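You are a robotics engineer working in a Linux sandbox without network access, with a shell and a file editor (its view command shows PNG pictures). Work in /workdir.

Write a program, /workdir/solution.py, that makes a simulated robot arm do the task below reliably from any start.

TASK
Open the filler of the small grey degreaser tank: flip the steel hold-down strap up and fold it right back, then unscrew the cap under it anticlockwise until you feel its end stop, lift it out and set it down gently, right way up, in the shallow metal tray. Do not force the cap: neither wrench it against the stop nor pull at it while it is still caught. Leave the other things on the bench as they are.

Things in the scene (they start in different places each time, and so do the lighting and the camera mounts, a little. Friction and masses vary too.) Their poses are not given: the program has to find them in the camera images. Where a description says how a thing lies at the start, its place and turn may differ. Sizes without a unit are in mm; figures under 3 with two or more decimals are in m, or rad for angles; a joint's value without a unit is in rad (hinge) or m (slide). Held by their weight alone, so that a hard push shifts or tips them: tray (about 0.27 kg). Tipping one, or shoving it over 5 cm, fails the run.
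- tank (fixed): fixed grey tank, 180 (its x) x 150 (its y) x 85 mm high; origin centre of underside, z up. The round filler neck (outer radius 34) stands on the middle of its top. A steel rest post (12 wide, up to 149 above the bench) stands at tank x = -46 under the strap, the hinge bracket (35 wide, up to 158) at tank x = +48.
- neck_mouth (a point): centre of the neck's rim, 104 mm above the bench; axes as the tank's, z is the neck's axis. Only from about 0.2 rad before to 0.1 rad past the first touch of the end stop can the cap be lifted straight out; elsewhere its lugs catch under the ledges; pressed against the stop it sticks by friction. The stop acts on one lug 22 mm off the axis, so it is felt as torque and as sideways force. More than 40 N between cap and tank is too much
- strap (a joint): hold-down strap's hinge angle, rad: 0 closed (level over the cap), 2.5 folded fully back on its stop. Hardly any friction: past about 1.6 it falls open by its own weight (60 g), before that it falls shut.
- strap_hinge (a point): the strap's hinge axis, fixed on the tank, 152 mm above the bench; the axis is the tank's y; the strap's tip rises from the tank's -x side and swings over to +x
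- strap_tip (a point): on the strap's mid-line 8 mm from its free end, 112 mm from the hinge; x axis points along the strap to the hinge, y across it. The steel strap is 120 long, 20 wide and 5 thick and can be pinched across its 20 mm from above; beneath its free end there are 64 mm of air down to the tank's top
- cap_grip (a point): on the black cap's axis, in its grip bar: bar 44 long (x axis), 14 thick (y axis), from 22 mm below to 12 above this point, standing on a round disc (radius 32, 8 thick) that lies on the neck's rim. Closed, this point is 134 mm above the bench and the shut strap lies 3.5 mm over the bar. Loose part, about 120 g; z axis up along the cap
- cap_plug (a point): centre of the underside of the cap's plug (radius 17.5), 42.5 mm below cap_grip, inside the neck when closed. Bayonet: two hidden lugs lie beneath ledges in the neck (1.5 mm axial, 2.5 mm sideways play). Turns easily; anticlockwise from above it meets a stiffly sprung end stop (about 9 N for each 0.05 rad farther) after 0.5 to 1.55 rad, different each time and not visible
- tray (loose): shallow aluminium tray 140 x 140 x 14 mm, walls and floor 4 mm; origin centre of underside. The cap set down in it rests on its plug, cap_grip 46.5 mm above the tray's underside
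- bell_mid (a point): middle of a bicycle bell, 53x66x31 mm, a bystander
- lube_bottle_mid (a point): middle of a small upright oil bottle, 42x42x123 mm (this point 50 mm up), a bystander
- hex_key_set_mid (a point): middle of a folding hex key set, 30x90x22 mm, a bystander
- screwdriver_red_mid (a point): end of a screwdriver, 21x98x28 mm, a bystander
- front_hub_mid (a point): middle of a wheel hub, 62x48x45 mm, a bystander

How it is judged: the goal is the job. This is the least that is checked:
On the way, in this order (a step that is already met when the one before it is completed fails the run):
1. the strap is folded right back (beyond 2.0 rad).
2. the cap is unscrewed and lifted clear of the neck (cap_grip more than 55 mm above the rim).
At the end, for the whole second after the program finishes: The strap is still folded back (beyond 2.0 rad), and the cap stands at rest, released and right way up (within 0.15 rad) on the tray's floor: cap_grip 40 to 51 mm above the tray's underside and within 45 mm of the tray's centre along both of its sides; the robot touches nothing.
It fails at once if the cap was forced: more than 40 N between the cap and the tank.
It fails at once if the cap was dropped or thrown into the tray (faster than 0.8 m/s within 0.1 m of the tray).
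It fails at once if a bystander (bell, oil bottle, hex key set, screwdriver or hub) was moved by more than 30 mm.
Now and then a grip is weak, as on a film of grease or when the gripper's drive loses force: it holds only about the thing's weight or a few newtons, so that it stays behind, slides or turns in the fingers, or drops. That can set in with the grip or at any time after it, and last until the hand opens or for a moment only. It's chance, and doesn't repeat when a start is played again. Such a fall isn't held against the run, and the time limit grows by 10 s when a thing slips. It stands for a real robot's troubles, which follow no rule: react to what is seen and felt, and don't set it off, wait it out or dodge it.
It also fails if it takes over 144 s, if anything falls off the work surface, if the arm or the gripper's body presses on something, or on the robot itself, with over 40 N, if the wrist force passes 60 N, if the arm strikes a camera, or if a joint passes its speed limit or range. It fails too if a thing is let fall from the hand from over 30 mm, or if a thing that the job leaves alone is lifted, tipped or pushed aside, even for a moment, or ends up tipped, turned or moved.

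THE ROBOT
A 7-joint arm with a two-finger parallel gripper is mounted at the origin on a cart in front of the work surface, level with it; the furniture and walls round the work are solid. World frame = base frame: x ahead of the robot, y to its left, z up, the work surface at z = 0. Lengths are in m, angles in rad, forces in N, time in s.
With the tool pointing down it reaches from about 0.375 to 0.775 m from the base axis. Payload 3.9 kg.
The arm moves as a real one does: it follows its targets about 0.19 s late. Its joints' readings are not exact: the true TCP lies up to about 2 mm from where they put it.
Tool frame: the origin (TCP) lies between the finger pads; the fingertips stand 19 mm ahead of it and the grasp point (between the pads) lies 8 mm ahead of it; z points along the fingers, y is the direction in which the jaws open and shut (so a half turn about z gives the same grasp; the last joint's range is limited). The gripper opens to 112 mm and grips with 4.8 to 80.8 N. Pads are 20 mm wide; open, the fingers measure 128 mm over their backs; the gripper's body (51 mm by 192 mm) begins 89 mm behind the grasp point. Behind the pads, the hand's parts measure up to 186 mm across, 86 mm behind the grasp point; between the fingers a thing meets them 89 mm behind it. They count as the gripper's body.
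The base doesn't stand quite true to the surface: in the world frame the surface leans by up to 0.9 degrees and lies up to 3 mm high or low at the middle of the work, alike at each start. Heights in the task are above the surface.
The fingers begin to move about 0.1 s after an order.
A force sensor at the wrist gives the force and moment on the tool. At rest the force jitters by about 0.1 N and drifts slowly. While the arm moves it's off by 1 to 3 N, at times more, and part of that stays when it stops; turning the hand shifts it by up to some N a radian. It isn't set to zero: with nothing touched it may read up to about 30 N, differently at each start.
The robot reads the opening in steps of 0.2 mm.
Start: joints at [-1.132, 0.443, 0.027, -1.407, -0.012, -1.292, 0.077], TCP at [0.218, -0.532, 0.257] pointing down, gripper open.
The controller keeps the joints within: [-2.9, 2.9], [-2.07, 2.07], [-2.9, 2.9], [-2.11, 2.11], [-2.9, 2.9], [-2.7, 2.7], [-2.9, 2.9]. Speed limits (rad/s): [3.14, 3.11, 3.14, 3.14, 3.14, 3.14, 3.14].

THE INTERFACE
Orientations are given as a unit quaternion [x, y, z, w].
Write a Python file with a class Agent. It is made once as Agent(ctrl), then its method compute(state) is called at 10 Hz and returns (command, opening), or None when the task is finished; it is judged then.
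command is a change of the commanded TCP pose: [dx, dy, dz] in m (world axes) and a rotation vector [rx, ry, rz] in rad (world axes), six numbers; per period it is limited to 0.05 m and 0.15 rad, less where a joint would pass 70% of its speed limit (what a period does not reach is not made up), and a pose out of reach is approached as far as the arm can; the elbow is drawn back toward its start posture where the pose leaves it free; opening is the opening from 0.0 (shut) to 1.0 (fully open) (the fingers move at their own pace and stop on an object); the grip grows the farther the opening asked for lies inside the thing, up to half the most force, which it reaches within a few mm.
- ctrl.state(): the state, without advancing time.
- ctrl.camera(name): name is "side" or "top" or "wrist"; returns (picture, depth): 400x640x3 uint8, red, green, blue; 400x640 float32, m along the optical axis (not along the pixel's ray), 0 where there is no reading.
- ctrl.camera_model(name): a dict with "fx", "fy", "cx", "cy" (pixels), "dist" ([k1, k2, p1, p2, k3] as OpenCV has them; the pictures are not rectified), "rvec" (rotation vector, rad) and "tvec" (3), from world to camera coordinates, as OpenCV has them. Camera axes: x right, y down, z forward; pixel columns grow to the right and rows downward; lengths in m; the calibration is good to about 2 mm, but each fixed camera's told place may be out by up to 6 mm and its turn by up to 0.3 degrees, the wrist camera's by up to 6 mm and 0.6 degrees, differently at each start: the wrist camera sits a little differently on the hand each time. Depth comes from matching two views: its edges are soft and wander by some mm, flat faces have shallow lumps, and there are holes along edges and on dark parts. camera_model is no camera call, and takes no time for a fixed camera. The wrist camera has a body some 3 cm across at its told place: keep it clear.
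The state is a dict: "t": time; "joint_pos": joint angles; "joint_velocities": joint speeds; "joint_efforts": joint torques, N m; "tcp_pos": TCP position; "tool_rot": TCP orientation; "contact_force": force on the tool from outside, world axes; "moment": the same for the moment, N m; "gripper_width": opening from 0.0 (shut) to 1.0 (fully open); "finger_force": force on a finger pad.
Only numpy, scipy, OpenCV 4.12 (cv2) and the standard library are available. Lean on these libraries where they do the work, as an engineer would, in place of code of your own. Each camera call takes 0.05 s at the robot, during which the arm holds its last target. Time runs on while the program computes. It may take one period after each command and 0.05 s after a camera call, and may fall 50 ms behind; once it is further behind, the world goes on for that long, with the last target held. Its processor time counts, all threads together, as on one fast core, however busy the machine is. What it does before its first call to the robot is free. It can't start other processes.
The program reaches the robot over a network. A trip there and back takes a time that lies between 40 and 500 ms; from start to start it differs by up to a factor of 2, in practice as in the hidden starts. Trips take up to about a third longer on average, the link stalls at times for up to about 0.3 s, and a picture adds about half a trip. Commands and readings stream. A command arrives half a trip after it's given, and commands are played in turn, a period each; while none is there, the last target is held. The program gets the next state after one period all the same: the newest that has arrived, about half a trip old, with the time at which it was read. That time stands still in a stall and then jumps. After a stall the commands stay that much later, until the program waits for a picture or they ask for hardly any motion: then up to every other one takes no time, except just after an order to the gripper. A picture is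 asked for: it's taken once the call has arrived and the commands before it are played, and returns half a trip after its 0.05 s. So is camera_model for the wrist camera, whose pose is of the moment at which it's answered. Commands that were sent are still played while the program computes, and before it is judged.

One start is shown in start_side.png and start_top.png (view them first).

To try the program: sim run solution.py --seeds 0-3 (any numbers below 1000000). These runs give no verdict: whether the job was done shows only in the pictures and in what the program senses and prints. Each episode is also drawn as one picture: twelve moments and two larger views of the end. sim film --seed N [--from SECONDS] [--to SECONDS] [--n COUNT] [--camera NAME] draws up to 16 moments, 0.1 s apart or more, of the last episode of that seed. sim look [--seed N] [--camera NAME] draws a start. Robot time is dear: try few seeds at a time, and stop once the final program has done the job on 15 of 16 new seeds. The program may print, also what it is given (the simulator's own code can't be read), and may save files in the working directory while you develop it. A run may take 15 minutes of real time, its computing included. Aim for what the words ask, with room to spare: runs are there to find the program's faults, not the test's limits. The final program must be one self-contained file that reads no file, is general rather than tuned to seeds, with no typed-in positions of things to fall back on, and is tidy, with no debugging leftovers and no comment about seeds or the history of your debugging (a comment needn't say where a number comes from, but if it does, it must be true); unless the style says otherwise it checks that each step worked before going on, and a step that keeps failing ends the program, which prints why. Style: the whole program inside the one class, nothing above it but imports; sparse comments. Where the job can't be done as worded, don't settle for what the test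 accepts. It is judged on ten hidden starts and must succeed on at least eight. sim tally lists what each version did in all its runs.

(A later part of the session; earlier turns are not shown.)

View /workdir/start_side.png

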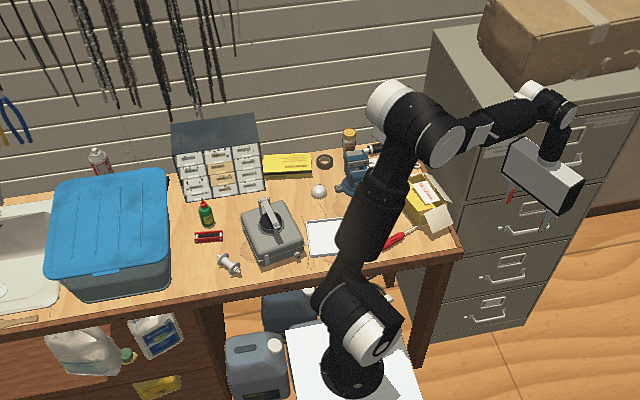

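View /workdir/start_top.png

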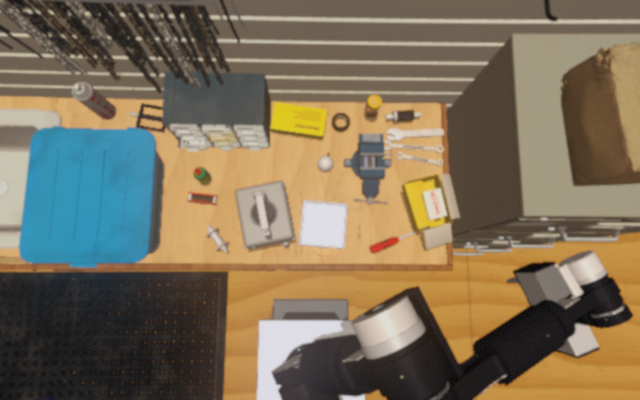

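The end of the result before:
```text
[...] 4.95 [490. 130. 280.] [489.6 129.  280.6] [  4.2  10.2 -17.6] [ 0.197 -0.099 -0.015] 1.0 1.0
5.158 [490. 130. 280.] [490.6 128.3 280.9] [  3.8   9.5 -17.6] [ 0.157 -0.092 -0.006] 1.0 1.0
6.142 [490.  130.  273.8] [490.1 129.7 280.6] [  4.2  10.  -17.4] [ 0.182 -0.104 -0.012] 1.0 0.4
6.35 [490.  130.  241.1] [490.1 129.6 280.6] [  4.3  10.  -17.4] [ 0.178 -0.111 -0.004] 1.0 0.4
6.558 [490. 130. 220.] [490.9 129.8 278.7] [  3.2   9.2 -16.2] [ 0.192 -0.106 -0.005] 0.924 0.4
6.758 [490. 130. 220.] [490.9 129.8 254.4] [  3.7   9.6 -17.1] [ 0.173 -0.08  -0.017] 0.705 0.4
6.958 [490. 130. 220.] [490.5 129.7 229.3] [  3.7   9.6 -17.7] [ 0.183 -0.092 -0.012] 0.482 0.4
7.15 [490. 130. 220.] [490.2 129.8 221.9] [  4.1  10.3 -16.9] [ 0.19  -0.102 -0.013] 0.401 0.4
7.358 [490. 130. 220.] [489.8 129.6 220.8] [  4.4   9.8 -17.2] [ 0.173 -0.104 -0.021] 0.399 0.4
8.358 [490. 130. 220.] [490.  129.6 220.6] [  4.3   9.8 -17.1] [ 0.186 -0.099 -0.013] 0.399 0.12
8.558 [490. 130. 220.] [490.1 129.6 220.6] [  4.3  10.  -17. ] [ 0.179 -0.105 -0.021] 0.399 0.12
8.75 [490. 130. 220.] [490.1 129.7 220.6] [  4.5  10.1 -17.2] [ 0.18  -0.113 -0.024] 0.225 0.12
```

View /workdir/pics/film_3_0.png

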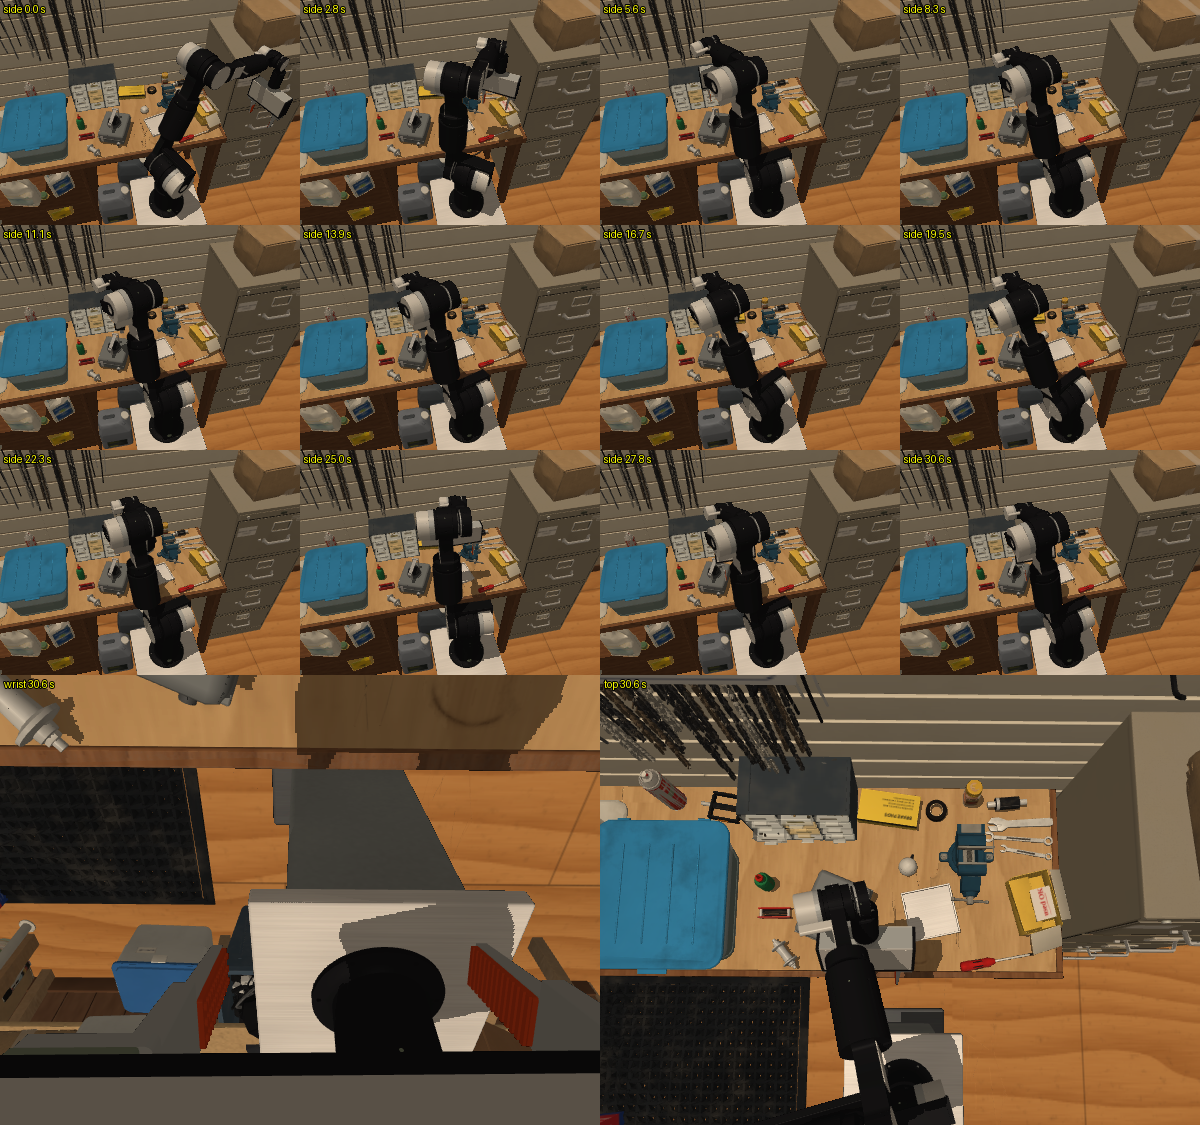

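```bash
cd /workdir; cat > solution.py <<'E'
import cv2
import numpy as np
from scipy import ndimage
from scipy.optimize import least_squares
from scipy.spatial.transform import Rotation


class Agent:
    class Failure(Exception):
        pass

    DT = 0.1
    STROKE = 0.112
    PAD_TOP = -0.035
    TANK_SIZE = (0.18, 0.15)
    TANK_TOP = 0.085
    HINGE = np.array([0.048, 0.0, 0.152])
    CAP_SEAT = np.array([0.0, 0.0, 0.134])
    TRAY_SIZE = (0.14, 0.14)

    def __init__(self, ctrl):
        self.ctrl = ctrl
        self.state = ctrl.state()
        self.pos = np.array(self.state["tcp_pos"])
        self.rot = Rotation.from_quat(self.state["tool_rot"])
        self.gap = self.STROKE
        self.zero = np.zeros(6)
        self.cameras = {name: self.load_camera(name) for name in ("top", "wrist")}
        self.steps = self.job()

    def compute(self, state):
        self.state = state
        try:
            return next(self.steps, None)
        except self.Failure as why:
            print(f"Giving up: {why}")
            return None

    def note(self, *a):
        pass

    # Readings

    @property
    def tcp(self):
        return np.array(self.state["tcp_pos"])

    @property
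    def tool(self):
        return Rotation.from_quat(self.state["tool_rot"])

    @property
    def width(self):
        return self.state["gripper_width"] * self.STROKE

    @property
    def wrench(self):
        return np.r_[self.state["contact_force"], self.state["moment"]] - self.zero

    # Motion

    @staticmethod
    def down(yaw):
        return Rotation.from_euler("xz", [np.pi, yaw])

    def step(self, pos=None, rot=None):
        pos = self.pos if pos is None else np.array(pos, float)
        rot = self.rot if rot is None else rot
        command = np.r_[pos - self.pos, (rot * self.rot.inv()).as_rotvec()]
        self.pos, self.rot = pos, rot
        return command, self.gap / self.STROKE

    def wait(self, periods):
        for _ in range(periods):
            yield self.step()

    def ramp(self, seconds):
        n = int(1.5 * seconds / self.DT) + 2
        u = np.arange(1, n + 1) / n
        return u * u * (3 - 2 * u)

    def move(self, pos, rot=None, speed=0.3, spin=1.1):
        start, turned = self.pos, self.rot
        shift = np.array(pos) - start
        turn = np.zeros(3) if rot is None else (rot * turned.inv()).as_rotvec()
        for u in self.ramp(max(np.linalg.norm(shift) / speed, np.linalg.norm(turn) / spin)):
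            yield self.step(start + u * shift, Rotation.from_rotvec(u * turn) * turned)

    def settle(self):
        for _ in range(25):
            yield self.step()
            if (np.linalg.norm(self.tcp - self.pos) < 0.002 and (self.tool * self.rot.inv()).magnitude() < 0.01
                    and np.abs(self.state["joint_velocities"]).max() < 0.015):
                return

    def tare(self):
        samples = []
        for _ in range(3):
            yield self.step()
            samples.append(self.wrench)
        self.zero = self.zero + np.mean(samples, axis=0)

    def set_gap(self, gap):
        self.gap = gap
        for _ in range(25):
            yield self.step()
            if abs(self.width - gap) < 0.002:
                return

    def grip(self, thickness, squeeze):
        self.gap = thickness - squeeze
        steady = 0
        for _ in range(20):
            yield self.step()
            steady += self.width < thickness + 0.002
            if steady == 4:
                break
        return self.holds(thickness)

    def holds(self, thickness):
        return abs(self.width - thickness) < 0.002 and self.state["finger_force"] > 0.5

    # Vision

    def load_camera(self, name):
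        m = self.ctrl.camera_model(name)
        matrix = np.array([[m["fx"], 0, m["cx"]], [0, m["fy"], m["cy"]], [0, 0, 1]])
        pixels = np.mgrid[:400, :640][::-1].reshape(2, -1).T.astype(np.float32)
        rays = cv2.undistortPoints(pixels[:, None], matrix, np.array(m["dist"])).reshape(400, 640, 2)
        axes = Rotation.from_rotvec(m["rvec"]).inv()
        origin = -axes.apply(m["tvec"])
        if name == "wrist":
            axes, origin = self.tool.inv() * axes, self.tool.inv().apply(origin - self.tcp)
        return {"rays": np.dstack([rays, np.ones((400, 640))]) @ axes.as_matrix().T, "origin": origin}

    def look(self, name):
        picture, depth = self.ctrl.camera(name)
        self.state = self.ctrl.state()
        camera, valid = self.cameras[name], depth > 0
        points = camera["rays"][valid] * depth[valid, None] + camera["origin"]
        if name == "wrist":
            points = points @ self.tool.as_matrix().T + self.tcp
        return points, cv2.cvtColor(picture, cv2.COLOR_RGB2HSV)[valid]

    @staticmethod
    def local(points, origin, rot):
        return (points - origin) @ rot.as_matrix()

    def calibrate_on_pads(self, points, hsv):
        q = self.local(points, self.tcp, self.tool)
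        red = ((hsv[:, 0] < 12) | (hsv[:, 0] > 170)) & (hsv[:, 1] > 150)
        q = q[red & (np.abs(q[:, 0]) < 0.02) & (np.abs(q[:, 2] + 0.015) < 0.035)]
        offsets = []
        for side in (-1, 1):
            pad = q[np.abs(q[:, 1] - side * self.width / 2) < 0.013]
            face = pad[np.abs(pad[:, 2] + 0.012) < 0.012]
            if len(face) < 100:
                raise self.Failure("the wrist camera does not see the finger pads")
            offsets.append([np.percentile(face[:, 0], [3, 97]).mean(), np.median(face[:, 1]),
                            np.percentile(pad[:, 2], 5) - self.PAD_TOP])
        offset = np.mean(offsets, axis=0)
        self.note("pads", np.round(np.array(offsets) * 1000, 1), offset * 1000)
        self.cameras["wrist"]["origin"] -= offset
        return points - self.tool.apply(offset)

    @staticmethod
    def rectangles(points, cell, close, clean):
        """Centre, (long, short) sides and yaw of each patch that the points cover, seen from above."""
        if len(points) < 20:
            return []
        corner = points[:, :2].min(axis=0) - cell * (close + 2)
        ij = np.round((points[:, :2] - corner) / cell).astype(int)
        mask = np.zeros(ij.max(axis=0)[::-1] + close + 3, np.uint8)
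        mask[ij[:, 1], ij[:, 0]] = 1
        for operation, size in ((cv2.MORPH_CLOSE, close), (cv2.MORPH_OPEN, clean)):
            mask = cv2.morphologyEx(mask, operation, cv2.getStructuringElement(cv2.MORPH_ELLIPSE, (size, size)))
        found = []
        for contour in cv2.findContours(mask, cv2.RETR_EXTERNAL, cv2.CHAIN_APPROX_SIMPLE)[0]:
            centre, (a, b), angle = cv2.minAreaRect(contour)
            yaw = np.radians(angle + (0 if a > b else 90))
            found.append((corner + cell * np.array(centre), cell * np.array([max(a, b), min(a, b)]),
                          (yaw + np.pi / 2) % np.pi - np.pi / 2))
        return found

    def best_rectangle(self, found, size, tolerance, what):
        errors = [np.abs(sides - size).max() for _, sides, _ in found]
        if not errors or min(errors) > tolerance:
            raise self.Failure(f"cannot find the {what}")
        self.note(what, found[np.argmin(errors)])
        centre, _, yaw = found[np.argmin(errors)]
        return centre, yaw

    def survey(self):
        points, hsv = self.look("top")
        near = (np.linalg.norm(points[:, :2], axis=1) < 0.85) & (points[:, 0] > 0.2)
        points, hsv = points[near], hsv[near]
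        points[:, 2] -= np.median(points[np.abs(points[:, 2]) < 0.025, 2])
        self.scene = points
        tops = self.rectangles(points[np.abs(points[:, 2] - self.TANK_TOP) < 0.01], 0.003, 5, 5)
        strap = points[np.abs(points[:, 2] - self.HINGE[2]) < 0.012, :2]
        tops = [top for top in tops if (np.linalg.norm(strap - top[0], axis=1) < 0.04).sum() > 20]
        tank = self.best_rectangle(tops, self.TANK_SIZE, 0.025, "tank")
        flat = np.abs(points[:, 2]) < 0.022
        pale = hsv[:, 1] < 0.6 * np.median(hsv[flat, 1])
        tray = self.best_rectangle(self.rectangles(points[flat & pale], 0.003, 3, 11), self.TRAY_SIZE, 0.025, "tray")
        return tank, tray

    def measure_tray(self, points, centre):
        points = points[(np.linalg.norm(points[:, :2] - centre, axis=1) < 0.125) & (points[:, 2] < 0.03)]
        floor = np.median(points[np.linalg.norm(points[:, :2] - centre, axis=1) < 0.04, 2])
        rim = points[np.abs(points[:, 2] - floor - 0.009) < 0.005]
        self.note("floor", floor)
        self.tray = np.r_[centre, floor - 0.004]

    def measure_tank(self, points, centre):
        points = points[np.linalg.norm(points[:, :2] - centre, axis=1) < 0.15]
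        top = points[np.abs(points[:, 2] - self.TANK_TOP) < 0.012]
        level = np.median(top[:, 2])
        top = top[np.abs(top[:, 2] - level) < 0.004]
        centre, yaw = self.best_rectangle(self.rectangles(top, 0.001, 5, 7), self.TANK_SIZE, 0.015, "tank's top")
        self.tank = np.r_[centre, level - self.TANK_TOP]
        self.yaw = yaw
        self.axes = Rotation.from_euler("z", yaw)
        q = self.local(points, self.tank, self.axes)
        strap = q[(np.abs(q[:, 2] - 0.1545) < 0.004) & (q[:, 0] < 0.03)]
        self.note("strap", self.tank, self.rectangles(strap, 0.0005, 7, 9), np.median(strap[:, 2]))
        disc = q[(np.abs(q[:, 2] - 0.112) < 0.003) & (np.linalg.norm(q[:, :2], axis=1) < 0.038)]
        self.note("disc", self.rectangles(disc, 0.001, 41, 3))

    def on_tank(self, point):
        return self.tank + self.axes.apply(point)

    def strap_angle(self, points):
        q = self.local(points, self.tank, self.axes) - self.HINGE
        radius = np.hypot(q[:, 0], q[:, 2])
        q = q[(np.abs(q[:, 1]) < 0.007) & (radius > 0.03) & (radius < 0.11) & (q[:, 2] > -0.002)]
        return np.median(np.arctan2(q[:, 2], -q[:, 0])) if len(q) > 100 else np.nan

    # The job

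    def job(self):
        (tank, yaw), (tray, _) = self.survey()
        yield from self.move(np.r_[0.8 * self.pos[:2] + [0.1, 0.1], 0.28], self.down(-0.8))
        yield from self.move(np.r_[tray, 0.26], self.down(0))
        yield from self.settle()
        self.measure_tray(self.calibrate_on_pads(*self.look("wrist")), tray)
        yield from self.move(np.r_[tank - 0.03 * np.array([np.cos(yaw), np.sin(yaw)]), 0.26], self.down(yaw))
        yield from self.settle()
        self.measure_tank(self.look("wrist")[0], tank)
        yield from self.fold_strap()
        yield from self.unscrew()

    def pinch_point(self, angle):
        return self.on_tank(self.HINGE + 0.108 * np.array([-np.cos(angle), 0, np.sin(angle)]) + [0, 0, 0.006])

    def fold_strap(self):
        self.gap = 0.045
        yield from self.move(self.pinch_point(0) + [0, 0, 0.035], self.down(self.yaw))
        yield from self.move(self.pinch_point(0), speed=0.08)
        yield from self.settle()
        yield from self.tare()
        self.note("grip strap")
        yield from self.grip(0.02, 0.002)
        self.note("arc", self.width, self.state["finger_force"])
        for u in self.ramp(3.5):
            yield self.step(self.pinch_point(2.45 * u))
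        yield from self.settle()
        self.note("release")
        yield from self.set_gap(0.06)
        self.gap = self.STROKE
        yield from self.move(self.pos + [0, 0, 0.035])
        yield from self.move(self.on_tank([0, 0, 0.25]))
        yield from self.move(self.on_tank([0, 0, 0.21]))
        yield from self.settle()
        points, _ = self.look("wrist")
        self.note("strap angle", self.strap_angle(points))
        q = self.local(points, self.tank, self.axes)
        bar = q[(np.abs(q[:, 2] - 0.146) < 0.004) & (np.linalg.norm(q[:, :2], axis=1) < 0.032)]
        self.note("bar", self.rectangles(bar, 0.0005, 9, 5), np.median(bar[:, 2]))
        self.bar = max(self.rectangles(bar, 0.0005, 9, 5), key=lambda r: r[1][0])

    def unscrew(self):
        yield from self.set_gap(0.034)
        start = self.yaw + self.bar[2]
        yield from self.move(self.on_tank([*self.bar[0], 0.137]), self.down(start), speed=0.08)
        yield from self.settle()
        yield from self.tare()
        self.note("grip cap")
        yield from self.grip(0.014, 0.004)
        self.note("turn")
        yaw = start
        while yaw < start + 1.75:
            seen = self.tool.as_euler("xyz")[2]
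            w = self.wrench
            if w[5] < -0.17 or np.linalg.norm(w[:3]) > 15:
                break
            yaw = yaw + 0.03 if yaw < start + 0.33 else max(yaw, min(yaw + 0.015, seen + 0.06))
            yield self.step(rot=self.down(yaw))
        self.note("stop", seen - start, w)
        yield self.step(rot=self.down(seen - 0.11))
        yield from self.wait(12)
        self.note("press")
        for _ in range(6):
            if self.wrench[2] > 8:
                break
            yield self.step(self.pos - [0, 0, 0.0005])
            yield from self.wait(8)
        self.note("lift")
        z = self.pos[2]
        while self.pos[2] < z + 0.02 and self.wrench[2] > -8:
            yield self.step(self.pos + [0, 0, 0.0004])
        yield from self.wait(8)
        self.look("wrist")
E
cat > wrap.txt <<'E'


import pickle as _pk, time as _tm
_Base = Agent
class Agent(_Base):
    def __init__(s, ctrl):
        s._log=[]; s._views=[]; s._notes=[]
        class C:
            def state(_): return ctrl.state()
            def camera_model(_,n): return ctrl.camera_model(n)
            def camera(_,n):
                r=ctrl.camera(n); s._views.append((n,r,ctrl.state(),s.cameras[n]['origin'].copy())); return r
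        super().__init__(C())
    def note(s,*a):
        with np.printoptions(precision=4,suppress=True): print('%.1f'%s.state['t'],*[round(float(x),4) if isinstance(x,float) else x for x in a])
        s._notes.append((len(s._log),a))
    def compute(s,st):
        try: r=super().compute(st)
        except Exception:
            import traceback; print(traceback.format_exc()); r=None
        s._log.append(dict(st,cp=s.pos,cr=s.rot.as_quat(),gap=s.gap,zero=s.zero))
        if r is None or st['t']>140 and not hasattr(s,'_d'):
            s._d=1
            ex={k:getattr(s,k,None) for k in ('tank','yaw','tray')}
            _pk.dump((s._log,s._views,s._notes,{k:v['rays'].astype('f4') for k,v in s.cameras.items()},ex),open('logs/%s.pkl'%_tag(s),'wb'))
        return r
def _tag(s):
    t='%05d'%(abs(hash(tuple(np.round(s.cameras['top']['origin'],6))))%100000); print('tag',t); return t
E
mkdir -p logs; cat > go.sh <<'E'
cat solution.py wrap.txt $2 > dev.py; sim run dev.py --seeds $1
E
cat > tr.py <<'E'
import sys,pickle,numpy as np
from scipy.spatial.transform import Rotation as R
log,V,N,rays,ex=pickle.load(open('logs/%s.pkl'%sys.argv[1],'rb'))
a,b=float(sys.argv[2]),float(sys.argv[3]);st=int(sys.argv[4]) if len(sys.argv)>4 else 1
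np.set_printoptions(suppress=True,linewidth=200)
for i,l in enumerate(log):
    if not a<=l['t']<=b: continue
    for j,n in N:
        if j==i: print('  ##',n[0])
    if i%st: continue
    w=np.r_[l['contact_force'],l['moment']]-l['zero']
    f=lambda v,p=1:' '.join('%6.*f'%(p,x) for x in v)
    print('%5.1f'%l['t'],f(l['tcp_pos']*1e3),'|',f((l['cp']-l['tcp_pos'])*1e3),'| %.3f %.3f |'%(R.from_quat(l['tool_rot']).as_euler('xyz')[2],R.from_quat(l['cr']).as_euler('xyz')[2]),f(w[:3]),f(w[3:],2),'| %.1f %.1f %.1f'%(l['gap']*1e3,l['gripper_width']*112,l['finger_force']))
E
sh go.sh 0
```

```text
seed 0: ran (41.43 s, 0.24 s of it while the program computed)
  peaks (forces smoothed over 0.04 s; joint_speed as a share of its limit): {'wrist_N': 50.69, 'joint_speed': 0.31}
  printed:
    0.7 tank (array([0.4791, 0.1888]), array([0.1742, 0.1456]), np.float64(-0.3947911278930363))
    0.7 tray (array([ 0.484 , -0.0719]), array([0.1448, 0.1435]), np.float64(-1.3521273821265551))
    6.7 pads [[ -2.3 -55.4  -1.6]
     [ -2.5  57.    0.1]] [-2.4315  0.8003 -0.7687]
    6.7 floor 0.0065
    11.2 tank's top (array([0.4785, 0.1905]), array([0.1735, 0.1444]), np.float64(-0.39707944905968695))
    11.2 strap [0.4785 0.1905 0.001 ] [(array([-0.0214, -0.0009]), array([0.1026, 0.0192]), np.float64(0.007142735882984974))] 0.1544
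    11.2 disc [(array([-0.0007, -0.0005]), array([0.0644, 0.0641]), np.float64(0.8441540217892669))]
    14.5 grip strap
    15.5 arc 0.0197 40.4018
    23.4 release
    27.4 strap angle 2.4278
    27.4 bar [(array([-0.0008, -0.0008]), array([0.0438, 0.0137]), np.float64(0.052583058781557))] 0.1458
    31.2 grip cap
    32.2 turn
    32.9 stop 0.0641 [-3.5055 -2.3316 21.0156 -0.6968  0.8268 -0.1089]
    34.2 press
    36.9 lift
    tag 83262
seed 0 drawn, picture: /workdir/pics/film_4_0.png
1 run
```

```bash
cd /workdir; python3 tr.py 83262 14 24.5 2; python3 tr.py 83262 30 42
```

```text
 14.2  422.8  213.1  159.2 |    0.4    0.6   -0.3 | -0.397 -0.397 |    4.4   10.3  -17.0   0.22  -0.05   0.03 | 45.0 44.9 0.0
 14.4  423.2  213.3  159.5 |    0.0    0.4   -0.5 | -0.397 -0.397 |    4.3   10.1  -17.1   0.22  -0.04   0.02 | 45.0 44.9 0.0
  ## grip strap
 14.6  423.3  213.4  159.6 |   -0.1    0.3   -0.6 | -0.397 -0.397 |    0.1    0.0   -0.1  -0.02   0.01   0.01 | 18.0 44.9 0.0
 14.8  423.4  213.4  159.6 |   -0.2    0.3   -0.6 | -0.397 -0.397 |    0.1   -0.1   -0.1   0.01   0.01  -0.02 | 18.0 44.9 0.0
 15.0  423.4  213.5  159.6 |   -0.2    0.2   -0.6 | -0.397 -0.397 |    0.0   -0.1   -0.1  -0.01  -0.01  -0.00 | 18.0 39.9 0.0
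 15.2  422.8  212.0  159.5 |    0.4    1.7   -0.6 | -0.399 -0.397 |   -6.1   -4.7    1.2  -0.93   1.30   0.11 | 18.0 19.7 40.1
 15.4  422.8  212.0  159.5 |    0.4    1.8   -0.5 | -0.398 -0.397 |   -3.4   -4.7    1.9  -0.98   0.75   0.07 | 18.0 19.7 40.4
  ## arc
 15.6  422.8  212.0  159.5 |    0.4    1.7    0.5 | -0.398 -0.397 |   -1.9   -5.2    1.8  -1.06   0.40   0.05 | 18.0 19.7 40.4
 15.8  422.8  212.0  159.5 |    0.5    1.7    3.6 | -0.398 -0.397 |   -2.2   -5.6    2.4  -1.17   0.51   0.05 | 18.0 19.7 40.4
 16.0  422.8  212.0  159.5 |    0.7    1.6    8.5 | -0.398 -0.397 |   -2.4   -5.6    1.6  -1.21   0.56   0.04 | 18.0 19.7 40.4
 16.2  422.8  212.0  159.9 |    1.4    1.3   14.8 | -0.398 -0.397 |   -2.9   -6.0   -0.9  -1.26   0.70   0.04 | 18.0 19.7 40.4
 16.4  422.8  212.0  161.4 |    2.8    0.7   21.3 | -0.398 -0.397 |   -2.2   -5.6   -2.4  -1.01   0.57   0.07 | 18.0 19.7 40.4
 16.6  422.9  211.9  163.8 |    5.0   -0.2   28.1 | -0.398 -0.397 |   -0.7   -4.6   -4.7  -0.72   0.48   0.07 | 18.0 19.7 40.4
 16.8  423.3  211.8  171.1 |    8.1   -1.6   30.8 | -0.398 -0.397 |   -1.2   -5.9   -4.5  -1.18   0.61   0.03 | 18.0 19.7 40.4
 17.0  424.1  211.6  177.6 |   12.1   -3.4   34.8 | -0.398 -0.397 |    0.1   -9.4   -5.2  -1.77   0.31   0.01 | 18.0 19.7 40.4
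 17.2  426.0  211.1  187.4 |   16.6   -5.5   35.7 | -0.396 -0.397 |    4.5  -15.6   -7.4  -3.34  -0.67  -0.01 | 18.0 19.7 40.4
 17.4  428.4  210.1  196.1 |   22.2   -7.9   37.2 | -0.396 -0.397 |    3.2  -15.2   -8.0  -3.10  -0.28   0.01 | 18.0 19.7 40.4
 17.6  432.6  208.4  207.2 |   27.4  -10.1   35.6 | -0.395 -0.397 |   -0.4  -11.8   -7.7  -2.48   0.50   0.01 | 18.0 19.7 40.4
 17.8  438.0  206.1  217.8 |   32.8  -12.4   33.3 | -0.395 -0.397 |   -4.8   -8.3   -4.7  -1.65   1.43   0.01 | 18.0 19.7 40.4
 18.0  444.7  203.3  227.9 |   38.0  -14.6   30.0 | -0.395 -0.397 |   -6.2   -6.1   -3.2  -1.32   1.82   0.01 | 18.0 19.7 40.4
 18.2  455.4  199.0  240.3 |   40.1  -15.6   22.5 | -0.397 -0.397 |   -0.2  -10.7  -12.6  -2.17   0.47  -0.04 | 18.0 19.7 40.4
 18.4  467.2  194.0  250.6 |   41.4  -16.1   15.3 | -0.399 -0.397 |   -0.2   -6.3   -9.7  -1.34   0.71  -0.05 | 18.0 19.7 40.4
 18.6  477.9  189.7  257.3 |   44.0  -17.4    9.7 | -0.398 -0.397 |   -3.1   -6.0   -9.0  -1.29   1.07  -0.06 | 18.0 19.7 40.4
 18.8  490.5  184.6  263.0 |   44.2  -17.6    3.2 | -0.398 -0.397 |   -4.5   -5.6   -6.3  -1.25   1.45  -0.03 | 18.0 19.7 40.4
 19.0  502.2  179.8  266.5 |   44.7  -18.0   -2.7 | -0.398 -0.397 |   -5.9   -6.0   -4.6  -1.33   1.72  -0.02 | 18.0 19.7 40.4
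 19.2  514.9  174.7  268.4 |   43.2  -17.5   -8.4 | -0.398 -0.397 |   -7.1   -6.1   -1.7  -1.31   1.85   0.01 | 18.0 19.7 40.4
 19.4  528.5  169.1  268.5 |   39.4  -16.1  -13.3 | -0.398 -0.397 |   -6.7   -6.4   -1.2  -1.34   1.87   0.02 | 18.0 19.7 40.4
 19.6  542.1  163.5  266.6 |   34.4  -14.1  -16.7 | -0.398 -0.397 |   -5.7   -5.7    0.9  -1.32   1.82   0.04 | 18.0 19.7 40.4
 19.8  553.7  158.8  263.3 |   30.0  -12.4  -18.9 | -0.398 -0.397 |   -5.9   -6.1    1.8  -1.35   1.78   0.06 | 18.0 19.7 40.4
 20.0  563.8  154.6  259.1 |   25.7  -10.6  -19.9 | -0.398 -0.397 |   -4.9   -5.7    3.4  -1.20   1.61   0.09 | 18.0 19.7 40.4
 20.2  572.1  151.2  254.4 |   21.8   -9.0  -19.8 | -0.397 -0.397 |   -3.3   -4.1    5.5  -0.84   1.21   0.08 | 18.0 19.7 40.4
 20.4  579.6  148.1  249.3 |   17.5   -7.3  -18.3 | -0.397 -0.397 |   -2.6   -4.4    5.5  -0.89   1.15   0.12 | 18.0 19.7 40.4
 20.6  585.8  145.5  244.2 |   13.1   -5.5  -15.5 | -0.397 -0.397 |   -1.9   -4.0    5.8  -0.90   1.04   0.13 | 18.0 19.7 40.4
 20.8  590.6  143.5  239.6 |    8.9   -3.8  -11.7 | -0.397 -0.397 |   -2.6   -4.4    5.9  -0.92   0.97   0.16 | 18.0 19.7 40.4
 21.0  594.0  142.1  236.0 |    5.5   -2.4   -8.2 | -0.397 -0.397 |   -1.5   -4.4    5.4  -0.93   0.89   0.16 | 18.0 19.7 40.4
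 21.2  596.2  141.3  233.6 |    3.4   -1.5   -5.7 | -0.397 -0.397 |   -1.4   -4.3    5.9  -0.93   0.86   0.15 | 18.0 19.7 40.4
 21.4  597.2  140.9  232.3 |    2.3   -1.1   -4.5 | -0.397 -0.397 |   -1.8   -4.0    5.8  -0.91   0.87   0.15 | 18.0 19.7 40.4
 21.6  597.3  140.8  232.2 |    2.2   -1.1   -4.3 | -0.396 -0.397 |   -3.1   -4.3    4.9  -0.99   1.24   0.10 | 18.0 19.7 40.4
 21.8  597.4  140.8  232.1 |    2.1   -1.0   -4.2 | -0.396 -0.397 |   -4.4   -4.7    4.2  -1.07   1.58   0.08 | 18.0 19.7 40.4
 22.0  597.6  140.8  232.0 |    2.0   -1.0   -4.1 | -0.395 -0.397 |   -6.0   -5.2    3.4  -1.17   1.87   0.06 | 18.0 19.7 40.4
 22.2  597.7  140.8  231.9 |    1.8   -1.0   -4.0 | -0.395 -0.397 |   -7.1   -5.7    1.9  -1.30   2.11   0.09 | 18.0 19.7 40.4
 22.4  597.8  140.8  231.8 |    1.7   -1.0   -3.9 | -0.395 -0.397 |   -8.4   -6.0    1.4  -1.38   2.42   0.10 | 18.0 19.7 40.4
 22.6  597.9  140.8  231.7 |    1.7   -1.0   -3.9 | -0.395 -0.397 |   -9.5   -6.5    0.5  -1.47   2.66   0.12 | 18.0 19.7 40.4
 22.8  597.9  140.8  231.6 |    1.6   -1.0   -3.8 | -0.395 -0.397 |  -10.6   -6.9   -0.2  -1.55   2.92   0.14 | 18.0 19.7 40.4
 23.0  598.0  140.8  231.6 |    1.5   -1.0   -3.7 | -0.395 -0.397 |  -11.5   -7.2   -1.0  -1.63   3.06   0.15 | 18.0 19.7 40.4
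 23.2  598.1  140.8  231.5 |    1.4   -1.0   -3.6 | -0.395 -0.397 |  -10.7   -7.2   -0.2  -1.59   2.91   0.14 | 18.0 19.7 40.4
  ## release
 23.4  598.1  140.7  231.4 |    1.4   -0.9   -3.5 | -0.395 -0.397 |   -9.6   -7.0    0.2  -1.55   2.64   0.13 | 60.0 19.7 40.4
 23.6  598.2  140.7  231.3 |    1.3   -0.9   -3.5 | -0.395 -0.397 |  -10.3   -7.3   -0.3  -1.61   2.84   0.15 | 60.0 19.7 40.4
 23.8  598.2  140.7  231.2 |    1.3   -0.9   -3.4 | -0.395 -0.397 |   -9.5   -7.2    0.9  -1.55   2.65   0.13 | 60.0 19.7 40.4
 24.0  600.2  143.3  231.1 |   -0.7   -3.6   -3.3 | -0.394 -0.397 |    0.1    0.5   -0.6   0.03   0.02   0.01 | 60.0 33.3 0.0
 24.1  600.5  143.3  231.1 |   -1.0   -3.5   -3.2 | -0.394 -0.397 |    0.3    0.3   -0.4   0.00  -0.02  -0.01 | 60.0 42.3 0.0
 24.4  599.9  139.8  229.3 |   -0.3   -0.1    7.7 | -0.397 -0.397 |    0.3   -0.2    0.1  -0.02  -0.01   0.00 | 112.0 59.9 0.0
 30.0  478.6  190.2  184.8 |   -1.1   -0.1  -45.9 | -0.378 -0.345 |    0.3    0.1   -0.4   0.00  -0.02  -0.00 | 34.0 34.0 0.0
 30.1  478.3  190.1  177.6 |   -0.9   -0.0  -39.6 | -0.373 -0.344 |   -0.2    0.0    0.8  -0.01   0.01  -0.01 | 34.0 34.0 0.0
 30.1  478.2  190.1  175.2 |   -0.8    0.0  -37.2 | -0.371 -0.344 |   -0.3    0.1    0.3   0.01  -0.03  -0.01 | 34.0 34.0 0.0
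 30.1  478.2  190.1  175.2 |   -0.8    0.0  -37.2 | -0.371 -0.344 |   -0.3    0.1    0.3   0.01  -0.03  -0.01 | 34.0 34.0 0.0
 30.4  477.8  189.9  156.8 |   -0.4    0.2  -18.8 | -0.358 -0.344 |    0.6   -0.4   -0.1  -0.02  -0.01  -0.01 | 34.0 34.0 0.0
 30.5  477.7  189.8  151.0 |   -0.2    0.2  -13.0 | -0.354 -0.344 |    0.0   -0.2    0.2   0.00  -0.00   0.00 | 34.0 34.0 0.0
 30.6  477.6  189.8  146.0 |   -0.2    0.3   -8.1 | -0.350 -0.344 |   -0.0   -0.2   -0.4  -0.00  -0.01  -0.00 | 34.0 34.0 0.0
 30.7  477.5  189.8  142.3 |   -0.1    0.3   -4.4 | -0.347 -0.344 |   -0.4    0.3   -0.2  -0.00  -0.02  -0.01 | 34.0 34.0 0.0
 30.8  477.5  189.7  140.1 |   -0.0    0.3   -2.1 | -0.346 -0.344 |    0.3    0.0    0.3   0.00  -0.02  -0.01 | 34.0 34.0 0.0
 30.9  477.5  189.8  139.1 |   -0.1    0.3   -1.1 | -0.345 -0.344 |    0.1   -0.2    0.2  -0.02  -0.01  -0.01 | 34.0 34.0 0.0
 31.0  477.6  189.8  138.9 |   -0.1    0.3   -0.9 | -0.345 -0.344 |    0.1   -0.1    0.2  -0.01  -0.02  -0.00 | 34.0 34.0 0.0
 31.1  477.6  189.8  138.8 |   -0.1    0.3   -0.8 | -0.345 -0.344 |    0.1   -0.2    0.1  -0.01  -0.00  -0.01 | 34.0 34.0 0.0
  ## grip cap
 31.2  477.5  189.8  138.7 |   -0.1    0.3   -0.7 | -0.345 -0.344 |    0.0    0.0    0.0   0.01  -0.00   0.01 | 10.0 34.0 0.0
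 31.3  477.4  189.7  138.6 |    0.0    0.4   -0.6 | -0.345 -0.344 |    0.3    0.1   -0.1  -0.01   0.00   0.00 | 10.0 34.0 0.0
 31.4  477.3  189.7  138.5 |    0.1    0.4   -0.6 | -0.345 -0.344 |    0.2    0.0   -0.1   0.01   0.00  -0.01 | 10.0 34.0 0.0
 31.5  477.3  189.6  138.5 |    0.2    0.5   -0.5 | -0.345 -0.344 |    0.1    0.1   -0.0  -0.01  -0.01  -0.01 | 10.0 34.0 0.0
 31.6  477.2  189.6  138.4 |    0.3    0.5   -0.4 | -0.345 -0.344 |    0.0   -0.0    0.0   0.01  -0.00  -0.01 | 10.0 34.0 0.0
 31.7  477.1  189.6  138.3 |    0.3    0.5   -0.4 | -0.345 -0.344 |    0.1    0.2   -0.1   0.00  -0.01   0.00 | 10.0 34.0 0.0
 31.8  477.0  189.5  138.3 |    0.4    0.6   -0.3 | -0.345 -0.344 |    0.1    0.0    0.1   0.01  -0.00   0.00 | 10.0 29.0 0.0
 31.9  476.9  189.5  138.2 |    0.5    0.6   -0.2 | -0.345 -0.344 |    0.2    0.1   -0.0   0.00  -0.01  -0.00 | 10.0 15.5 0.0
 32.0  476.9  189.4  138.2 |    0.5    0.7   -0.3 | -0.345 -0.344 |    0.4    0.5    0.9   0.02  -0.01   0.00 | 10.0 13.8 40.4
 32.1  476.9  189.4  138.3 |    0.6    0.7   -0.3 | -0.344 -0.344 |    0.5   -0.0    0.2  -0.08  -0.06   0.01 | 10.0 13.8 40.4
  ## turn
 32.2  476.8  189.4  138.3 |    0.6    0.7   -0.3 | -0.345 -0.314 |    0.5    0.1    0.1  -0.00  -0.07   0.01 | 10.0 13.8 40.4
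 32.3  476.8  189.4  138.3 |    0.7    0.7   -0.3 | -0.345 -0.284 |    0.5    0.0   -0.6  -0.02  -0.06  -0.00 | 10.0 13.8 40.4
 32.4  476.7  189.4  138.2 |    0.7    0.7   -0.2 | -0.345 -0.254 |   -0.8    0.4    4.0  -0.07   0.24  -0.01 | 10.0 13.8 40.4
 32.5  476.9  189.4  138.2 |    0.5    0.6   -0.2 | -0.345 -0.224 |   -0.9    0.2    2.9  -0.14   0.25  -0.02 | 10.0 13.8 40.4
 32.6  477.1  189.5  138.2 |    0.4    0.6   -0.2 | -0.344 -0.194 |   -0.7   -0.5    1.9  -0.14   0.21  -0.03 | 10.0 13.8 40.4
 32.7  477.1  189.5  138.2 |    0.3    0.6   -0.3 | -0.332 -0.164 |   -0.4    0.3    1.9  -0.03   0.16  -0.02 | 10.0 13.8 40.4
 32.8  477.0  189.9  138.2 |    0.4    0.1   -0.2 | -0.311 -0.134 |   -0.5   -0.9    4.1  -0.37   0.13  -0.01 | 10.0 13.8 40.4
  ## stop
 32.9  477.3  190.8  138.1 |    0.1   -0.7   -0.2 | -0.280 -0.390 |   -3.5   -2.3   21.0  -0.70   0.83  -0.11 | 10.0 13.8 40.4
 33.0  477.7  191.0  138.1 |   -0.3   -0.9   -0.1 | -0.259 -0.390 |   -5.7   -2.2   31.6  -0.65   1.26  -0.17 | 10.0 13.8 40.4
 33.1  478.3  191.1  138.1 |   -0.8   -1.0   -0.1 | -0.224 -0.390 |   -4.0   -1.9   27.6  -0.70   1.03  -0.16 | 10.0 13.8 40.4
 33.2  478.7  191.3  138.1 |   -1.2   -1.2   -0.1 | -0.195 -0.390 |   -4.7   -3.1   25.2  -1.01   1.27  -0.19 | 10.0 13.8 40.4
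 33.3  479.0  191.1  138.1 |   -1.5   -1.0   -0.1 | -0.172 -0.390 |   -6.8   -4.6   23.8  -1.26   1.61  -0.19 | 10.0 13.8 40.4
 33.4  478.9  191.0  138.2 |   -1.5   -0.9   -0.2 | -0.202 -0.390 |   -2.3   -0.6   11.4  -0.32   0.61   0.06 | 10.0 13.8 40.4
 33.5  478.3  190.3  138.3 |   -0.8   -0.3   -0.4 | -0.243 -0.390 |   -0.4    0.7   -1.6  -0.02   0.02   0.00 | 10.0 13.8 40.4
 33.6  477.8  189.9  138.6 |   -0.4    0.2   -0.6 | -0.269 -0.390 |    0.4    0.1   -1.6  -0.01  -0.00  -0.02 | 10.0 13.8 40.4
 33.7  477.6  189.7  138.7 |   -0.2    0.4   -0.7 | -0.279 -0.390 |    0.1    0.3   -1.8  -0.01  -0.01  -0.02 | 10.0 13.8 40.4
 33.8  477.5  189.7  138.7 |   -0.0    0.4   -0.7 | -0.282 -0.390 |    0.3    0.2   -1.5   0.00  -0.01  -0.02 | 10.0 13.8 40.4
 33.9  477.4  189.7  138.8 |    0.1    0.4   -0.8 | -0.283 -0.390 |    0.1    0.0   -1.4  -0.00  -0.00  -0.01 | 10.0 13.8 40.4
 34.0  477.3  189.7  138.8 |    0.1    0.4   -0.8 | -0.284 -0.390 |   -0.1    0.1   -1.4  -0.00   0.01  -0.02 | 10.0 13.8 40.4
 34.1  477.2  189.6  138.5 |    0.3    0.5   -0.6 | -0.284 -0.390 |    0.2    0.1   -1.3   0.01  -0.01  -0.02 | 10.0 13.8 40.4
  ## press
 34.2  477.1  189.6  138.3 |    0.3    0.5   -0.8 | -0.284 -0.390 |    0.0    0.6    0.9   0.04   0.00   0.00 | 10.0 13.8 40.4
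 34.3  477.2  189.7  138.3 |    0.2    0.4   -0.9 | -0.285 -0.390 |    0.1    0.1   -1.4   0.00  -0.02  -0.01 | 10.0 13.8 40.4
 34.4  477.3  189.7  138.4 |    0.1    0.4   -0.9 | -0.285 -0.390 |    0.3    0.1   -1.5   0.00  -0.01  -0.01 | 10.0 13.8 40.4
 34.5  477.4  189.7  138.5 |    0.0    0.4   -1.0 | -0.285 -0.390 |    0.2   -0.0   -1.2  -0.00  -0.01   0.00 | 10.0 13.8 40.4
 34.6  477.5  189.7  138.5 |   -0.0    0.4   -1.1 | -0.285 -0.390 |    0.2    0.0   -1.2   0.00  -0.01  -0.01 | 10.0 13.8 40.4
 34.7  477.4  189.7  138.6 |    0.0    0.4   -1.1 | -0.285 -0.390 |    0.1    0.1   -1.2  -0.00  -0.02  -0.01 | 10.0 13.8 40.4
 34.8  477.4  189.7  138.6 |    0.0    0.4   -1.1 | -0.286 -0.390 |    0.3    0.1   -1.2   0.00  -0.01   0.00 | 10.0 13.8 40.4
 34.9  477.6  189.8  138.4 |   -0.1    0.3   -0.9 | -0.286 -0.390 |    0.2    0.3   -1.3  -0.01  -0.02  -0.01 | 10.0 13.8 40.4
 35.0  477.6  189.8  138.3 |   -0.2    0.3   -0.8 | -0.285 -0.390 |   -0.5    0.3    2.1  -0.07   0.23  -0.03 | 10.0 13.8 40.4
 35.1  477.6  189.8  138.3 |   -0.2    0.3   -1.3 | -0.285 -0.390 |    0.1    0.5    2.5   0.00   0.12  -0.03 | 10.0 13.8 40.4
 35.2  477.6  189.8  138.3 |   -0.2    0.3   -1.3 | -0.285 -0.390 |    0.2    0.8    2.8   0.03   0.04  -0.02 | 10.0 13.8 40.4
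 35.3  477.6  189.8  138.3 |   -0.2    0.3   -1.3 | -0.285 -0.390 |    0.6    0.9    3.2   0.08  -0.03  -0.02 | 10.0 13.8 40.4
 35.4  477.6  189.8  138.2 |   -0.1    0.3   -1.3 | -0.285 -0.390 |    0.4    0.9    3.8   0.06  -0.00  -0.02 | 10.0 13.8 40.4
 35.5  477.6  189.8  138.2 |   -0.2    0.3   -1.3 | -0.285 -0.390 |    0.3    1.0    4.6   0.07   0.03  -0.02 | 10.0 13.8 40.4
 35.6  477.6  189.8  138.2 |   -0.2    0.2   -1.2 | -0.285 -0.390 |   -1.0    0.7    6.7  -0.04   0.35  -0.02 | 10.0 13.8 40.4
 35.7  477.6  189.8  138.2 |   -0.2    0.2   -1.2 | -0.285 -0.390 |   -1.3    0.6    7.6  -0.06   0.44  -0.02 | 10.0 13.8 40.4
 35.8  477.6  189.9  138.2 |   -0.2    0.2   -1.2 | -0.285 -0.390 |   -1.2    0.7    7.8  -0.06   0.43  -0.03 | 10.0 13.8 40.4
 35.9  477.6  189.8  138.2 |   -0.2    0.2   -1.2 | -0.285 -0.390 |   -1.4    0.7    8.0  -0.05   0.43  -0.02 | 10.0 13.8 40.4
 36.0  477.6  189.8  138.2 |   -0.2    0.2   -1.7 | -0.285 -0.390 |   -1.4    0.6    7.9  -0.06   0.43  -0.02 | 10.0 13.8 40.4
 36.1  477.7  189.9  138.2 |   -0.2    0.2   -1.7 | -0.285 -0.390 |   -1.4    0.7    8.0  -0.06   0.45  -0.02 | 10.0 13.8 40.4
 36.2  477.6  189.8  138.2 |   -0.2    0.2   -1.7 | -0.285 -0.390 |   -1.4    0.7    8.1  -0.06   0.46  -0.04 | 10.0 13.8 40.4
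 36.3  477.6  189.8  138.2 |   -0.2    0.2   -1.7 | -0.285 -0.390 |   -1.4    0.6    8.1  -0.06   0.46  -0.02 | 10.0 13.8 40.4
 36.4  477.6  189.8  138.2 |   -0.2    0.2   -1.7 | -0.285 -0.390 |   -1.5    0.8    8.2  -0.05   0.45  -0.04 | 10.0 13.8 40.4
 36.5  477.6  189.8  138.2 |   -0.2    0.2   -1.7 | -0.285 -0.390 |   -1.9    0.7   10.2  -0.06   0.55  -0.03 | 10.0 13.8 40.4
 36.6  477.6  189.9  138.2 |   -0.2    0.2   -1.7 | -0.285 -0.390 |   -2.2    0.8   11.7  -0.06   0.63  -0.01 | 10.0 13.8 40.4
 36.7  477.6  189.9  138.2 |   -0.2    0.2   -1.7 | -0.285 -0.390 |   -2.2    0.8   11.8  -0.05   0.63  -0.04 | 10.0 13.8 40.4
 36.8  477.7  189.9  138.2 |   -0.2    0.2   -1.7 | -0.285 -0.390 |   -2.1    0.7   11.8  -0.05   0.63  -0.03 | 10.0 13.8 40.4
  ## lift
 36.9  477.7  189.9  138.2 |   -0.2    0.2   -1.3 | -0.285 -0.390 |   -2.1    0.8   11.9  -0.06   0.62  -0.03 | 10.0 13.8 40.4
 37.0  477.6  189.9  138.2 |   -0.2    0.2   -0.9 | -0.285 -0.390 |   -2.2    0.8   12.0  -0.06   0.62  -0.02 | 10.0 13.8 40.4
 37.1  477.6  189.9  138.2 |   -0.2    0.2   -0.5 | -0.285 -0.390 |   -2.1    0.8   11.9  -0.07   0.63  -0.02 | 10.0 13.8 40.4
 37.2  477.7  189.9  138.2 |   -0.2    0.2   -0.1 | -0.285 -0.390 |   -2.2    0.7   12.0  -0.07   0.64  -0.03 | 10.0 13.8 40.4
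 37.3  477.6  189.9  138.2 |   -0.2    0.2    0.3 | -0.285 -0.390 |   -2.1    0.7   11.9  -0.06   0.65  -0.03 | 10.0 13.8 40.4
 37.4  477.7  189.9  138.2 |   -0.2    0.2    0.7 | -0.285 -0.390 |   -2.0    0.7   10.5  -0.10   0.60  -0.03 | 10.0 13.8 40.4
 37.5  477.7  189.8  138.2 |   -0.2    0.2    1.1 | -0.285 -0.390 |   -1.8    0.3    8.7  -0.13   0.57  -0.03 | 10.0 13.8 40.4
 37.6  477.7  189.8  138.2 |   -0.3    0.3    1.5 | -0.285 -0.390 |   -1.4    0.2    6.2  -0.11   0.46  -0.03 | 10.0 13.8 40.4
 37.7  477.8  189.8  138.2 |   -0.3    0.3    1.8 | -0.285 -0.390 |   -1.2    0.0    4.2  -0.13   0.37  -0.03 | 10.0 13.8 40.4
 37.8  477.9  189.8  138.3 |   -0.4    0.3    2.2 | -0.285 -0.390 |   -0.9   -0.1    2.3  -0.14   0.25  -0.02 | 10.0 13.8 40.4
 37.9  478.0  189.8  138.3 |   -0.5    0.3    2.5 | -0.285 -0.390 |   -0.2   -0.1   -0.5  -0.04   0.04  -0.01 | 10.0 13.8 40.4
 38.0  478.2  190.0  138.5 |   -0.7    0.1    2.8 | -0.284 -0.390 |   -0.1    0.2   -1.5  -0.01  -0.00   0.00 | 10.0 13.8 40.4
 38.1  478.1  190.0  138.7 |   -0.6    0.1    3.0 | -0.284 -0.390 |   -0.1   -0.2   -1.6  -0.02   0.01  -0.01 | 10.0 13.8 40.4
 38.2  477.7  189.9  138.9 |   -0.2    0.2    3.2 | -0.284 -0.390 |    0.3   -0.5   -1.5  -0.02  -0.01  -0.01 | 10.0 13.8 40.4
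 38.3  477.4  189.8  139.0 |    0.0    0.3    3.5 | -0.284 -0.390 |    0.5    0.0   -1.6  -0.01  -0.03  -0.01 | 10.0 13.8 40.4
 38.4  477.2  189.9  139.1 |    0.3    0.1    3.8 | -0.284 -0.390 |    0.3   -0.1   -1.4   0.01  -0.01  -0.02 | 10.0 13.8 40.4
 38.5  477.1  189.6  139.4 |    0.4    0.5    3.9 | -0.285 -0.390 |    0.2   -0.0   -1.8  -0.01  -0.02  -0.01 | 10.0 13.8 40.4
 38.6  477.1  189.5  139.9 |    0.4    0.6    3.4 | -0.285 -0.390 |    1.5    0.5  -17.8   0.00  -0.41  -0.00 | 10.0 13.8 40.4
 38.7  477.0  189.5  140.0 |    0.4    0.6    3.3 | -0.285 -0.390 |    2.4    0.6  -25.0   0.01  -0.61   0.00 | 10.0 13.8 40.4
 38.8  477.0  189.5  140.0 |    0.5    0.6    3.2 | -0.285 -0.390 |    4.5    0.8  -36.4   0.05  -1.12  -0.00 | 10.0 13.8 40.4
 38.9  476.9  189.5  140.2 |    0.5    0.6    3.1 | -0.285 -0.390 |    6.6    0.8  -47.5   0.11  -1.63  -0.01 | 10.0 13.8 40.4
 39.0  476.9  189.5  140.2 |    0.5    0.6    3.1 | -0.285 -0.390 |    6.8    0.9  -49.3   0.10  -1.68  -0.02 | 10.0 13.8 40.4
 39.1  476.9  189.5  140.2 |    0.5    0.6    3.1 | -0.285 -0.390 |    7.5    1.2  -50.4   0.18  -1.87  -0.00 | 10.0 13.8 40.4
 39.2  476.9  189.5  140.2 |    0.5    0.6    3.1 | -0.285 -0.390 |    7.5    1.2  -50.5   0.18  -1.88  -0.01 | 10.0 13.8 40.4
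 39.3  476.9  189.5  140.2 |    0.5    0.6    3.1 | -0.285 -0.390 |    7.5    1.2  -50.6   0.17  -1.88  -0.00 | 10.0 13.8 40.4
 39.4  476.9  189.5  140.2 |    0.5    0.6    3.1 | -0.285 -0.390 |    7.5    1.2  -50.5   0.18  -1.88  -0.01 | 10.0 13.8 40.4
```

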